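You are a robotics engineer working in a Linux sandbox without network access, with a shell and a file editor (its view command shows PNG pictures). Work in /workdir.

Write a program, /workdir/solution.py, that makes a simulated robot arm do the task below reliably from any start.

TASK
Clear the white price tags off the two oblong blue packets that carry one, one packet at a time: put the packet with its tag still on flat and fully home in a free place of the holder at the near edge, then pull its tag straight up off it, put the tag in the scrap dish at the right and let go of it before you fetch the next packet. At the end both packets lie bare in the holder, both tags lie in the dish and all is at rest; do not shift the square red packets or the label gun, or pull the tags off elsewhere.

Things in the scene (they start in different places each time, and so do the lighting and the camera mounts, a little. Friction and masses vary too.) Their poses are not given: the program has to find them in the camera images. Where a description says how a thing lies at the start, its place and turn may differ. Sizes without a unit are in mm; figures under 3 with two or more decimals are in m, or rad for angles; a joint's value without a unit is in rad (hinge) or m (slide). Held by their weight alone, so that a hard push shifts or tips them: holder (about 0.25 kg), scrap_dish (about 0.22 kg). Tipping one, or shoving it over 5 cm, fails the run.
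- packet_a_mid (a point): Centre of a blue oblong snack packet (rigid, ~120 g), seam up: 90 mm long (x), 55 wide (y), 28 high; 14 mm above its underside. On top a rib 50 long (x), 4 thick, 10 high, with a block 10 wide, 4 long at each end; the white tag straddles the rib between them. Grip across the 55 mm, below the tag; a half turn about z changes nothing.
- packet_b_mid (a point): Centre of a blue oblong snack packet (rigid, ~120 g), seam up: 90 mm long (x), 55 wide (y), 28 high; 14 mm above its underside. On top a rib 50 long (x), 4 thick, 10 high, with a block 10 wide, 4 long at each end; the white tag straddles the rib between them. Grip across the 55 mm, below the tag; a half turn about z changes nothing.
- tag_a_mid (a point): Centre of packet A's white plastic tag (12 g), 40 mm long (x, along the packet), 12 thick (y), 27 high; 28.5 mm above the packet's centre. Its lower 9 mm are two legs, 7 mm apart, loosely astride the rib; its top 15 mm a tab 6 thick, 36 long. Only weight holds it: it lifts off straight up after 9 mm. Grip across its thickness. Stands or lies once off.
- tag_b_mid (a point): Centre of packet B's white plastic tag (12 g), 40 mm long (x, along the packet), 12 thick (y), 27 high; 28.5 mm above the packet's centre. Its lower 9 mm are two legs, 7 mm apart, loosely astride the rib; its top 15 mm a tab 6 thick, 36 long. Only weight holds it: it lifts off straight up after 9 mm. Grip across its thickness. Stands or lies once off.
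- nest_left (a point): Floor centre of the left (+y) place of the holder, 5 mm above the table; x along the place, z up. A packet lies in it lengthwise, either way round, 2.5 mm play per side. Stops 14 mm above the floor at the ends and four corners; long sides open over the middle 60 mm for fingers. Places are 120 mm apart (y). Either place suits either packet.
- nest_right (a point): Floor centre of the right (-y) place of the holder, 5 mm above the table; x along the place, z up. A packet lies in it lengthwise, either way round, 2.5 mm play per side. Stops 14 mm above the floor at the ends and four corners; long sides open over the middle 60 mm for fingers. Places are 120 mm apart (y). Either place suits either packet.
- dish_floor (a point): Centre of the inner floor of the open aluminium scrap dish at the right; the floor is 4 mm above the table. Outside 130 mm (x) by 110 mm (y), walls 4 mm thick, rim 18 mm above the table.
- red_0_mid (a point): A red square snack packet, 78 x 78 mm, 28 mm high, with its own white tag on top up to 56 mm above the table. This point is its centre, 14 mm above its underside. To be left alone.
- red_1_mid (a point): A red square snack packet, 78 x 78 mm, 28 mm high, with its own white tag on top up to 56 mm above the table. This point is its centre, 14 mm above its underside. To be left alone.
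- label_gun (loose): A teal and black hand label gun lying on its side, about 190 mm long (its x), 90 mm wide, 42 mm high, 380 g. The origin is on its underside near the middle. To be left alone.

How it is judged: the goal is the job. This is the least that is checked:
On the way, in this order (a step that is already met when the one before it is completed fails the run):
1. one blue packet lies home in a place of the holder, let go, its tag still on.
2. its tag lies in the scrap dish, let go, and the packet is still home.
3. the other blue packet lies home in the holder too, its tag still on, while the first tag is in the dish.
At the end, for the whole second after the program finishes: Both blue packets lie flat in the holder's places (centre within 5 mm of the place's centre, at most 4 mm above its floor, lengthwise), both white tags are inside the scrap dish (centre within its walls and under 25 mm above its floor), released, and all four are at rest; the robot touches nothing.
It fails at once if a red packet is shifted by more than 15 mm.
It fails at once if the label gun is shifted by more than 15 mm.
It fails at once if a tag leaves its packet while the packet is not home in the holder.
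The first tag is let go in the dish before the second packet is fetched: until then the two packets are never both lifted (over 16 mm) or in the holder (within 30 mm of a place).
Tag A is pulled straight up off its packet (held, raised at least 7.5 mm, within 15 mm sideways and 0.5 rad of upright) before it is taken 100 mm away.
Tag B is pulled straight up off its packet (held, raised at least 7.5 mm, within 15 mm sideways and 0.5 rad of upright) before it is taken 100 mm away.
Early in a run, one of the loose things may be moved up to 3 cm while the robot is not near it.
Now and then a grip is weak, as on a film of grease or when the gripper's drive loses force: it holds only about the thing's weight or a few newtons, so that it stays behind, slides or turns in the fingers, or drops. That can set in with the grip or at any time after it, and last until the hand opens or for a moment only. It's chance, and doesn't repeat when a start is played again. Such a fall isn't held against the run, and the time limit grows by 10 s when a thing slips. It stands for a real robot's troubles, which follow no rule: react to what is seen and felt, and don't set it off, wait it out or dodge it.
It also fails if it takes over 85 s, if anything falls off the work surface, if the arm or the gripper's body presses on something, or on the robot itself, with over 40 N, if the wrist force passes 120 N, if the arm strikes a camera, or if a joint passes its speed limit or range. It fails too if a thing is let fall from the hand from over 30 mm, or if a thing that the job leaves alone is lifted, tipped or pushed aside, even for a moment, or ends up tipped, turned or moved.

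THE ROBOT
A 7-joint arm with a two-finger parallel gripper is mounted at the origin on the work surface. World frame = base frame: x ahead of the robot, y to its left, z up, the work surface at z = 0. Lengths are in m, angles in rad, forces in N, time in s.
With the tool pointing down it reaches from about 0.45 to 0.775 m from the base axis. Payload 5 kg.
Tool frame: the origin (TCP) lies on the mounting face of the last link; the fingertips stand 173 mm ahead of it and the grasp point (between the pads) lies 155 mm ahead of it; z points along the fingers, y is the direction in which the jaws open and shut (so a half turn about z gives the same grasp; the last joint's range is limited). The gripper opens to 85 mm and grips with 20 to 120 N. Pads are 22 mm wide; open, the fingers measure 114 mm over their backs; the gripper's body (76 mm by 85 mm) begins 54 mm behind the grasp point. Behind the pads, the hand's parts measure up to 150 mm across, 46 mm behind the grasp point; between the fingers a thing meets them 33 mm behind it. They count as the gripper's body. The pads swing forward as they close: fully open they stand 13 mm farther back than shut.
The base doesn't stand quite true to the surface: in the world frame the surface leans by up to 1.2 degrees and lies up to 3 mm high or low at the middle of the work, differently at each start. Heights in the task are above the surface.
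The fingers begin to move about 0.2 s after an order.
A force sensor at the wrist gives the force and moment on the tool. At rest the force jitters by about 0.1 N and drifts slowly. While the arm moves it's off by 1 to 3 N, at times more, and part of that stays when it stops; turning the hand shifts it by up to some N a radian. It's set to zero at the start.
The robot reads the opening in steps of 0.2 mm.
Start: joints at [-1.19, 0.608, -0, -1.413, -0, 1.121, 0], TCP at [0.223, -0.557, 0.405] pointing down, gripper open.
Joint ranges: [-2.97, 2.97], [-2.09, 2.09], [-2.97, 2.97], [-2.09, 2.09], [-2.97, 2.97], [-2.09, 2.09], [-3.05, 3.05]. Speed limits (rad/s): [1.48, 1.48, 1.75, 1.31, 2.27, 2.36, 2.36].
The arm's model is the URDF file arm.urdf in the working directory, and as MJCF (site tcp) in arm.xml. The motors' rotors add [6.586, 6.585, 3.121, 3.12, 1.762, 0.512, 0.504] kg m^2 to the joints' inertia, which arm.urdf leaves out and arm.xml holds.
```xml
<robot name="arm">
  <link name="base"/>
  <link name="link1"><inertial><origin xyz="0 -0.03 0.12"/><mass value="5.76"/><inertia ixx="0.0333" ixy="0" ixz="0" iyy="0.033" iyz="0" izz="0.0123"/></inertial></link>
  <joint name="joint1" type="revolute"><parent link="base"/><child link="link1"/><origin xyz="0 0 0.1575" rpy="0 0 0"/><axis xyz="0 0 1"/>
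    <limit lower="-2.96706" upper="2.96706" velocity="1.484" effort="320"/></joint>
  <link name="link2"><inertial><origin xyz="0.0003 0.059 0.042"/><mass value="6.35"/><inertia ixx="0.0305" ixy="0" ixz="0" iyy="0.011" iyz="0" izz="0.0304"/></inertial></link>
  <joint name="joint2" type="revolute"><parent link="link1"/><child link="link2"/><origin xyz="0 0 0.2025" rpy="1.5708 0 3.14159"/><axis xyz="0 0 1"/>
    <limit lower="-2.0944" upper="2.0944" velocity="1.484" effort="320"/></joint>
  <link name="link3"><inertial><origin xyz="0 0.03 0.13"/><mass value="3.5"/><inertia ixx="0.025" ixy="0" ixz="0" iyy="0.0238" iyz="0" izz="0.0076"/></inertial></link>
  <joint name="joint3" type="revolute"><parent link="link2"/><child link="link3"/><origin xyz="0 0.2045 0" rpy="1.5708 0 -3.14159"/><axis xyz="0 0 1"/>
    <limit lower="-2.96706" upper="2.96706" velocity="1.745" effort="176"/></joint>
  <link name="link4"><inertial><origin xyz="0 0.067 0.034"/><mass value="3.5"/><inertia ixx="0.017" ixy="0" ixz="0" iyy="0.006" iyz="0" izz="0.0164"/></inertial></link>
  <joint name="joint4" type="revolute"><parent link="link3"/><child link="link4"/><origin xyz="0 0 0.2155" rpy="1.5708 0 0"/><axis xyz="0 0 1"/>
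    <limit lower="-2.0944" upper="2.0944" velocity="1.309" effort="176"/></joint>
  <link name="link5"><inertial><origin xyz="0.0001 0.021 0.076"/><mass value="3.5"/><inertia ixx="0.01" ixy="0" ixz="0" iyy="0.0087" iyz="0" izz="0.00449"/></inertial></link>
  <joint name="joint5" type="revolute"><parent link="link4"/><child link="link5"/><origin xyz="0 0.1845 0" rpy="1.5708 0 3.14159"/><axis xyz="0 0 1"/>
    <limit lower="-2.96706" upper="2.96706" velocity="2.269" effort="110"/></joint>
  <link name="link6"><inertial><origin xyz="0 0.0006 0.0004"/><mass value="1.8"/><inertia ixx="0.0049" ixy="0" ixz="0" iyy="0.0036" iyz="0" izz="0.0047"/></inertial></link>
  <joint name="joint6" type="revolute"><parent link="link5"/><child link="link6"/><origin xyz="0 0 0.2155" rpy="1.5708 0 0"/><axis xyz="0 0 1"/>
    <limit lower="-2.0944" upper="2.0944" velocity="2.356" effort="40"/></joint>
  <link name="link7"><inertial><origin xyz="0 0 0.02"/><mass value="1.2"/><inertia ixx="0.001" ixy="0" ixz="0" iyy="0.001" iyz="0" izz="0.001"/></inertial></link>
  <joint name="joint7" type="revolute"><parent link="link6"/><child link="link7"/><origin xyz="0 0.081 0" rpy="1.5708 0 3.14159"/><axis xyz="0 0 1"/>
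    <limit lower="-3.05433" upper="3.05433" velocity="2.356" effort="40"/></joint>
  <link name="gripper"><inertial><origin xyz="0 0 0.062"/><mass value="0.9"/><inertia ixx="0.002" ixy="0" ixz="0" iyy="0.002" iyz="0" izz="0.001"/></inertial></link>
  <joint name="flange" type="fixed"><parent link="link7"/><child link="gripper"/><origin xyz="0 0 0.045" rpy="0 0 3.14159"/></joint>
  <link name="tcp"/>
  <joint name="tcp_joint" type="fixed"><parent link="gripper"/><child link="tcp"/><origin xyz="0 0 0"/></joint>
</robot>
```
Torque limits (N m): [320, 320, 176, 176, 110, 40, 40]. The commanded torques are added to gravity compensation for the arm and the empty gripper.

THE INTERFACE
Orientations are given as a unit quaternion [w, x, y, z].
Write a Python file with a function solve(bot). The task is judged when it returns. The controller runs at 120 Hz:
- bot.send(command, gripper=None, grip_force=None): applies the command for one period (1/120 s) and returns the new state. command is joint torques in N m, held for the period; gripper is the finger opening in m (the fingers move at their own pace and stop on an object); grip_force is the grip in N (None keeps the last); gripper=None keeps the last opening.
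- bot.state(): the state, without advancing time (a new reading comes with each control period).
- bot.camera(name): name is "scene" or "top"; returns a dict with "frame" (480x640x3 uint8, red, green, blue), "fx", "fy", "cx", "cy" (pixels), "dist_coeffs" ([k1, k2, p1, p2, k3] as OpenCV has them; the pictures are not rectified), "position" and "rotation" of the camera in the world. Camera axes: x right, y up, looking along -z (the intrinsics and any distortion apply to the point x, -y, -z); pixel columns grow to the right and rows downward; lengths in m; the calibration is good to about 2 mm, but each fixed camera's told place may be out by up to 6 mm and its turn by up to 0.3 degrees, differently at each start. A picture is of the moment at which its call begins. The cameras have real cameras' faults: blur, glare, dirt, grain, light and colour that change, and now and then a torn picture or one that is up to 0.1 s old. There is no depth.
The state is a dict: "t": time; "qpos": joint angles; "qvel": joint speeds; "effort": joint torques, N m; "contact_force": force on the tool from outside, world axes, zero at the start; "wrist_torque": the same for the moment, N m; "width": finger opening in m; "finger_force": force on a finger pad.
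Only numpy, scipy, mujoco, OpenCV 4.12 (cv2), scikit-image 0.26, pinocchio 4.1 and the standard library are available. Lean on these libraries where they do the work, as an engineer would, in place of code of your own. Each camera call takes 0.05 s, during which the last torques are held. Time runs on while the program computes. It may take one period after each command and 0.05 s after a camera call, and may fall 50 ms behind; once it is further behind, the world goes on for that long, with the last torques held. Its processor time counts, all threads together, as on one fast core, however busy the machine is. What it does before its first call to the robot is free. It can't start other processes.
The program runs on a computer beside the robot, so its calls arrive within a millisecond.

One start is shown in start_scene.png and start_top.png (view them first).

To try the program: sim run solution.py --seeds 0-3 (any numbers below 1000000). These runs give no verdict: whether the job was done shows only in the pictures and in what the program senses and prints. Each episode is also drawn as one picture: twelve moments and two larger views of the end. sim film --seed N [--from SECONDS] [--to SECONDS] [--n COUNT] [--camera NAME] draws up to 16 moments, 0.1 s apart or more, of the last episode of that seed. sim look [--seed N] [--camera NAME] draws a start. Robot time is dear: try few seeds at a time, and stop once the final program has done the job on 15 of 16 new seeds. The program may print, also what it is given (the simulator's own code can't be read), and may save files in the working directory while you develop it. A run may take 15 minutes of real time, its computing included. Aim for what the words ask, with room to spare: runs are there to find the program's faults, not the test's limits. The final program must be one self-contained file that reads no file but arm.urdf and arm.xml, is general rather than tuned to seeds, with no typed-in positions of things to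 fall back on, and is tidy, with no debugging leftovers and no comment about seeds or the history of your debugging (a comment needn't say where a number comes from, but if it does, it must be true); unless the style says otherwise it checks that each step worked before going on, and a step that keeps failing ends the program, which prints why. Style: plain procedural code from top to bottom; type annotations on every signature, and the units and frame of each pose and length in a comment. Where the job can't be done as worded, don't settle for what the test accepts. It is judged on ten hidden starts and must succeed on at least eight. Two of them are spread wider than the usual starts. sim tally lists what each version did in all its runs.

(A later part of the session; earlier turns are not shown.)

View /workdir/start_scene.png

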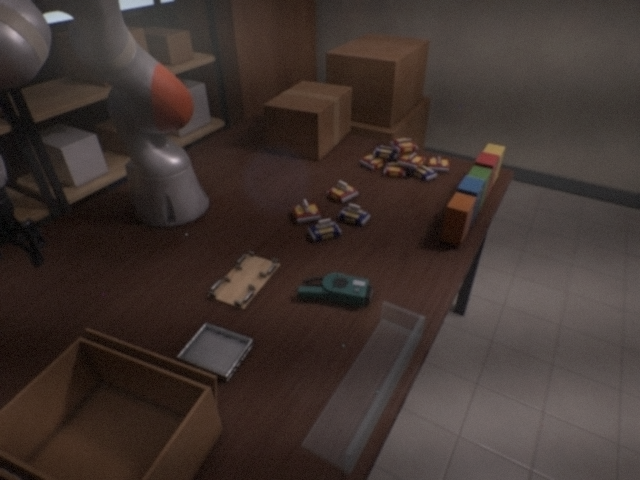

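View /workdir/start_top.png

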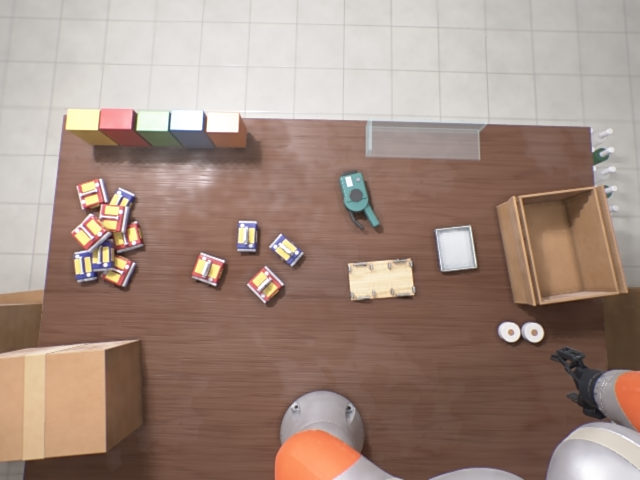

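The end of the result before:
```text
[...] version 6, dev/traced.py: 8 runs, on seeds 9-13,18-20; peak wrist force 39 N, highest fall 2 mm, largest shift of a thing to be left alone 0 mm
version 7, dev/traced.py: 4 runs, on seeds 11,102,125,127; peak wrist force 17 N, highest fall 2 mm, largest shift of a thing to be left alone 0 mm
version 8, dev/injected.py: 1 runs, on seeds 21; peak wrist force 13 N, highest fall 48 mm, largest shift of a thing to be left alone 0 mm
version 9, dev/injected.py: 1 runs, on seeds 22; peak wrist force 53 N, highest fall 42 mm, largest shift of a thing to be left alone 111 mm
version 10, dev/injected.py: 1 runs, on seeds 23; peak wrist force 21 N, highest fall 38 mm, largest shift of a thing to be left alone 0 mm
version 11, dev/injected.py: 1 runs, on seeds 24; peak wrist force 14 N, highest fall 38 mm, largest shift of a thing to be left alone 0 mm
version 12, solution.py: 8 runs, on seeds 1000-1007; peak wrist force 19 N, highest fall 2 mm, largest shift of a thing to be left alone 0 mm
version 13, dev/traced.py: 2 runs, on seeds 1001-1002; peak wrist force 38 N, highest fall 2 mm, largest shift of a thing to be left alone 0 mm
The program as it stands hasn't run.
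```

```bash
cd /workdir && cat dev/log_4050765.txt | cut -c1-170 | head -70; cat dev/v3.py; echo; grep -n -e feel_down -e push_home -e carry dev/log_3890337.txt | cut -c1-200
```

```bash
cd /workdir && cat > /tmp/a.py <<'E'
import pickle,cv2,numpy as np
L,V,c=pickle.load(open('dev/run_4050765.pkl','rb'))
print([(round(v[0],1),v[3]['pos'].round(2)) for v in V])
sc=[v for v in V if v[3]['pos'][2]!=V[0][3]['pos'][2]]
cv2.imwrite('/tmp/a.png',np.hstack([V[0][3]['image'],sc[0][3]['image']])[...,::-1])
E
python3 /tmp/a.py
```

View /tmp/a.png

```text
      hand [ 0.4616 -0.1817] 0.57
      hand [ 0.8858 -0.0813] 0.85
      hand [ 0.3919 -0.6601] 0.82
  6.0 calibrate_camera [-0.0013  0.0016  0.0039  0.0012  0.0005  0.0019]
  6.2 refine (65, ([ 0.448 , -0.0161,  0.1439]), 0.96, 'd', ([0.001 , 0.0009, 0.0039]))
  7.0 refine (21, ([ 0.3813, -0.1656, -0.3146]), 0.46, 'd', ([ 0.0183,  0.0284, -0.1746]))
  7.9 refine (21, ([ 0.3393,  0.1765, -0.3971]), 0.52, 'd', ([-0.0027, -0.0015,  0.0229]))
  8.2 refine (21, ([ 0.744 ,  0.31  , -0.6999]), 0.26, 'd', ([ 0.    , -0.    ,  0.0001]))
  8.3 refine (21, ([ 0.7409,  0.4584, -0.0525]), 0.33, 'd', ([-0.0091, -0.0226, -0.1925]))
  8.8 refine (21, ([ 0.302 , -0.5145,  0.8494]), 0.3, 'd', ([-0.025 ,  0.0035,  0.5694]))
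 10.5 refine (65, ([ 0.4449, -0.0136,  0.1556]), 0.95, 'd', ([0.0039, 0.0004, 0.0156]))
 11.4 refine (21, ([ 0.4886, -0.4329, -0.1511]), 0.65, 'd', ([-0.0004, -0.0049, -0.0111]))
 12.2 refine (21, ([ 0.4518,  0.4223, -0.4027]), 0.56, 'd', ([ 0.0138, -0.0107,  0.0173]))
 12.4 refine (21, ([ 0.3279,  0.2174, -0.4275]), 0.69, 'd', ([-0.0051,  0.0004, -0.0075]))
 12.7 refine (21, ([0.4631, 0.2652, 1.0717]), 0.53, 'd', ([-0.0139, -0.0148,  0.3717]))
 13.4 refine (21, ([ 0.6944,  0.1208, -0.4939]), 0.59, 'd', ([ 0.0134, -0.0122,  0.2061]))
 13.8 find_fixtures [(([ 0.448 , -0.0161,  0.1439]), 0.9646615499685898), (([ 0.3279,  0.2174, -0.4275]), 0.6889081811731739)]
 14.1 refine (36, ([0.4955, 0.2362, 0.7037]), 0.92, 'd', ([ 0.0005, -0.0008,  0.0055]))
 14.4 refine (36, ([0.7067, 0.098 , 0.1555]), 0.89, 'd', ([-0.0013, -0.001 , -0.019 ]))
 15.2 survey (([ 0.448 , -0.0161,  0.1439]), ([ 0.3279,  0.2174, -0.4275]), [([0.4955, 0.2362, 0.7037]), ([0.7067, 0.098 , 0.1555])])
 15.2 free_places [([0.327, 0.367, 0.843]), ([ 0.609 , -0.002 , -0.0033])]
 17.5 feel_down (([-0.4122, -0.2022,  4.0789, -0.055 ,  0.0895,  0.001 ]), 'h 0.0229', ([0.327 , 0.367 , 0.0228]))
 20.8 feel_down (([-0.7043,  0.2339,  5.3798,  0.0478,  0.183 , -0.    ]), 'h 0.0163', ([ 0.609 , -0.002 ,  0.0161]))
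 23.8 feel_down (([-0.2763,  0.071 ,  4.8823, -0.0208,  0.1242, -0.0066]), 'h 0.0221', ([0.3279, 0.2174, 0.022 ]))
 24.3 measure_table [-0.0126  0.0175  0.0311]
 26.1 refine (36, ([0.5062, 0.2294, 0.7281]), 0.65, 'd', ([-0.0002,  0.0003,  0.03  ]))
 26.7 refine (36, ([0.4293, 0.173 , 0.0217]), 0.44, 'd', ([-0.0052, -0.0022,  0.0217]))
 27.2 refine (36, ([0.5093, 0.2354, 0.6766]), 0.61, 'd', ([-0.0002,  0.0003, -0.0215]))
 27.6 refine (36, ([0.4988, 0.2227, 0.698 ]), 0.64, 'd', ([ 0.    ,  0.    , -0.0002]))
 27.9 refine (36, ([0.5141, 0.2356, 0.6981]), 0.65, 'd', ([-0., -0.,  0.]))
 28.2 refine (65, ([ 0.4486, -0.0192,  0.1465]), 0.55, 'd', ([ 0.0006, -0.0031,  0.0026]))
 28.6 refine (65, ([ 0.4494, -0.0193,  0.1337]), 0.56, 'd', ([-0.0036,  0.0068,  0.0898]))
 29.6 refine (21, ([ 0.3268,  0.2274, -0.5292]), 0.25, 'd', ([-0.001 ,  0.01  , -0.1017]))
 30.0 refine (21, ([ 0.2918,  0.1631, -0.6731]), 0.53, 'd', ([ 0.0249, -0.0383,  0.0544]))
 31.5 refine (65, ([ 0.4414, -0.0088,  0.1371]), 0.95, 'd', ([-0.0065,  0.0073, -0.0068]))
 32.3 refine (21, ([ 0.3283,  0.2152, -0.4565]), 0.69, 'd', ([ 0.0004, -0.0022, -0.029 ]))
 32.5 refine (21, ([ 0.3281,  0.2151, -0.4409]), 0.69, 'd', ([-0.0078, -0.0044, -0.0134]))
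 32.8 find_fixtures [(([ 0.4414, -0.0088,  0.1371]), 0.952496634180991), (([ 0.3281,  0.2151, -0.4409]), 0.6916156945529605)]
 34.2 carry_packet False
 34.6 set_fingers (0.069993, 0.0)
 36.3 refine (36, ([0.6101, 0.1019, 1.4695]), 0.64, 'd', ([-0.0001,  0.0025,  0.0733]))
 37.1 refine (36, ([ 0.4278,  0.1584, -0.2201]), 0.47, 'd', ([-0.0054, -0.0161, -0.2201]))
 38.1 refine (36, ([0.6103, 0.1035, 1.4738]), 0.64, 'd', ([-0.003,  0.004, -0.097]))
 38.6 refine (36, ([0.6101, 0.101 , 1.4933]), 0.65, 'd', ([0.0016, 0.0114, 0.0971]))
 39.5 refine (36, ([0.6105, 0.1092, 1.4437]), 0.64, 'd', ([-0.0015, -0.0001,  0.0474]))
 39.9 refine (65, ([ 0.4509, -0.0208,  0.106 ]), 0.54, 'd', ([ 0.0094, -0.0119, -0.0311]))
 40.8 refine (65, ([ 0.4494, -0.0202,  0.1329]), 0.55, 'd', ([-0.0031,  0.0077,  0.0958]))
 41.5 refine (21, ([ 0.3267,  0.2291, -0.5414]), 0.26, 'd', ([-0.0013,  0.014 , -0.1005]))
 42.4 refine (21, ([ 0.2872,  0.1789, -0.6412]), 0.68, 'd', ([ 0.0231, -0.0292,  0.0997]))
 43.6 refine (65, ([ 0.4414, -0.0088,  0.1371]), 0.95, 'd', ([0., 0., 0.]))
 43.9 refine (21, ([ 0.3281,  0.2151, -0.441 ]), 0.7, 'd', ([ 0.    ,  0.    , -0.0001]))
 44.0 refine (21, ([ 0.3282,  0.2154, -0.4506]), 0.7, 'd', ([-0.0078, -0.0017, -0.0097]))
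 44.3 find_fixtures [(([ 0.4414, -0.0088,  0.1371]), 0.9483938150828557), (([ 0.3282,  0.2154, -0.4506]), 0.698261564421239)]
 47.0 set_fingers (0.03696, 0.0)
 47.0 carry_packet False
 47.6 set_fingers (0.069993, 0.0)
 50.0 refine (36, ([0.7587, 0.2359, 1.6311]), 0.48, 'd', ([-0.0008, -0.0014,  0.0603]))
 50.6 refine (36, ([0.6397, 0.093 , 0.0064]), 0.23, 'd', ([ 0.0003, -0.0003,  0.0064]))
 50.9 refine (36, ([0.7587, 0.2379, 1.7111]), 0.44, 'd', ([-0.0038,  0.0006, -0.0343]))
 51.4 refine (36, ([0.7595, 0.2266, 1.6041]), 0.52, 'd', ([-0.    , -0.0007,  0.0333]))
 51.7 refine (36, ([0.757 , 0.249 , 1.6269]), 0.42, 'd', ([-0.0025,  0.0017,  0.0561]))
 54.4 refine (36, ([0.7587, 0.2364, 1.6324]), 0.46, 'd', ([-0.0008, -0.0008,  0.0616]))
 55.0 refine (36, ([0.6425, 0.0932, 0.    ]), 0.22, 'd', ([0., 0., 0.]))
 55.2 refine (36, ([0.7583, 0.2373, 1.701 ]), 0.45, 'd', ([-0.0042,  0.0001, -0.0443]))
 55.7 refine (36, ([0.7594, 0.227 , 1.6083]), 0.51, 'd', ([-0.0001, -0.0003,  0.0375]))
 56.2 refine (36, ([0.7571, 0.247 , 1.6248]), 0.42, 'd', ([-0.0023, -0.0003,  0.054 ]))
import sys,glob,pickle,os
sys.path.insert(0,'/workdir'); from solution import *
import solution; sys.modules["program"]=solution
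np.set_printoptions(precision=4,suppress=True,linewidth=200)
def load(k):
    L,V,c=pickle.load(open('dev/run_%s.pkl'%k,'rb'))
    return L,[corrected(View(**dict(v,image=v['image'].astype(np.float32))),c['correction']) for *_,v in V],c
def crop(v,pl,s,sh,n=22,f=10):
    px=project(v,corners_at(sh,pl,s)); u,w=px.mean((0,1)).round().astype(int)
    im=cv2.resize(v.image[w-n:w+n,u-n:u+n],None,fx=f,fy=f,interpolation=cv2.INTER_CUBIC).clip(0,255).astype(np.uint8); im2=im.copy()
    for q,(_,p) in zip(px,sh):
        if p in PAINT or 'flank' in p: cv2.polylines(im2,[((q-[u-n,w-n]+.5)*f-.5).round().astype(np.int32)],True,(0,255,0))
    return np.vstack([im,im2])
if __name__=='__main__':
  r=[]
  for k,i,s in(('4212623',5,[.494,.4529,1.4071]),('3995192',5,[.3957,.3962,1.2802]),('3733893',4,[.5838,.391,.248]),('3908933',5,[.4473,.4018,1.9204])):
    L,V,c=load(k); r.append(crop(V[i],c['plane'],np.array(s),BLUE_PACKET))
  L,V,c=load('4212623'); a=cv2.resize(V[-1].image[200:310,300:520],None,fx=4,fy=4,interpolation=cv2.INTER_CUBIC).clip(0,255).astype(np.uint8)
  b=cv2.resize(pickle.load(open('dev/run_3704328.pkl','rb'))[1][0][3]['image'][160:380,130:570],None,fx=2,fy=2)
  cv2.imwrite('/tmp/b.png',np.vstack([np.hstack(r),np.hstack([a,b])])[...,::-1])
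  L,V,c=load('3734710')
  l=max(L,key=lambda l:np.linalg.norm(l[2])); print(l, min(l[7][3] for l in L))

12: 11.8 feel_down (([-1.3699, -0.8395,  9.3855, -0.1823,  0.2808, -0.0013]), 'h 0.0178', ([0.408 , 0.253 , 0.0176]))
13: 15.6 feel_down (([-0.5808, -0.254 ,  3.1376, -0.0455,  0.0938,  0.0013]), 'h 0.0186', ([ 0.744 , -0.014 ,  0.0184]))
14: 18.4 feel_down (([-0.4509,  0.056 ,  3.3431,  0.013 ,  0.0591, -0.0058]), 'h 0.0273', ([ 0.4955, -0.4203,  0.0272]))
21: 27.7 carry_packet True
22: 29.1 feel_down (([-0.0832, -0.0307,  3.0278, -0.034 , -0.1317,  0.0003]), 'h 0.0380', ([ 0.3772, -0.2792,  0.0423]))
23: 29.4 feel_down (([-0.5679, -0.0096,  4.3052,  0.0152, -0.0372,  0.008 ]), 'h 0.0376', ([ 0.3772, -0.2792,  0.0419]))
24: 29.4 push_home False
27: 32.1 feel_down (([-0.5728,  0.2862,  4.6723,  0.0544,  0.0333,  0.0022]), 'h 0.0823', ([ 0.3774, -0.2788,  0.0866]))
35: 38.5 carry_packet True
36: 39.8 feel_down (([ 0.1668, -0.2482,  2.1935, -0.0307,  0.059 ,  0.0047]), 'h 0.0392', ([ 0.3771, -0.2792,  0.0436]))
37: 40.1 feel_down (([ 0.7771,  0.4462,  4.5503,  0.0728, -0.0433, -0.0044]), 'h 0.0389', ([ 0.3771, -0.2792,  0.0432]))
38: 40.1 push_home False
41: 42.9 feel_down (([-0.3365, -0.1081,  2.2691,  0.001 ,  0.0424, -0.0013]), 'h 0.0793', ([ 0.3773, -0.2788,  0.0836]))
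46: 47.4 feel_down (([-0.178 ,  0.067 ,  1.2442,  0.0164, -0.0113,  0.0014]), 'h 0.0371', ([ 0.4738, -0.4298,  0.0423]))
54: 55.9 carry_packet True
55: 57.6 feel_down (([-0.025 , -0.1981,  2.4184,  0.0372,  0.0458,  0.0078]), 'h 0.0324', ([ 0.3817, -0.1593,  0.0356]))
56: 57.6 push_home True
60: 62.8 feel_down (([ 0.0823,  0.1956,  3.9055,  0.0557, -0.0119, -0.0014]), 'h 0.0371', ([ 0.5173, -0.4089,  0.0419]))
```

```text
[(0.3, array([0.41, 0.03, 1.18])), (2.8, array([0.41, 0.03, 1.18])), (4.2, array([0.41, 0.03, 1.18])), (5.8, array([0.41, 0.03, 1.18])), (10.2, array([ 1.07, -0.79,  0.75])), (25.9, array([0.41, 0.03, 1.18])), (31.4, array([ 1.07, -0.79,  0.75])), (36.1, array([0.41, 0.03, 1.18])), (43.5, array([ 1.07, -0.79,  0.75])), (49.7, array([0.41, 0.03, 1.18])), (54.1, array([0.41, 0.03, 1.18]))]
```

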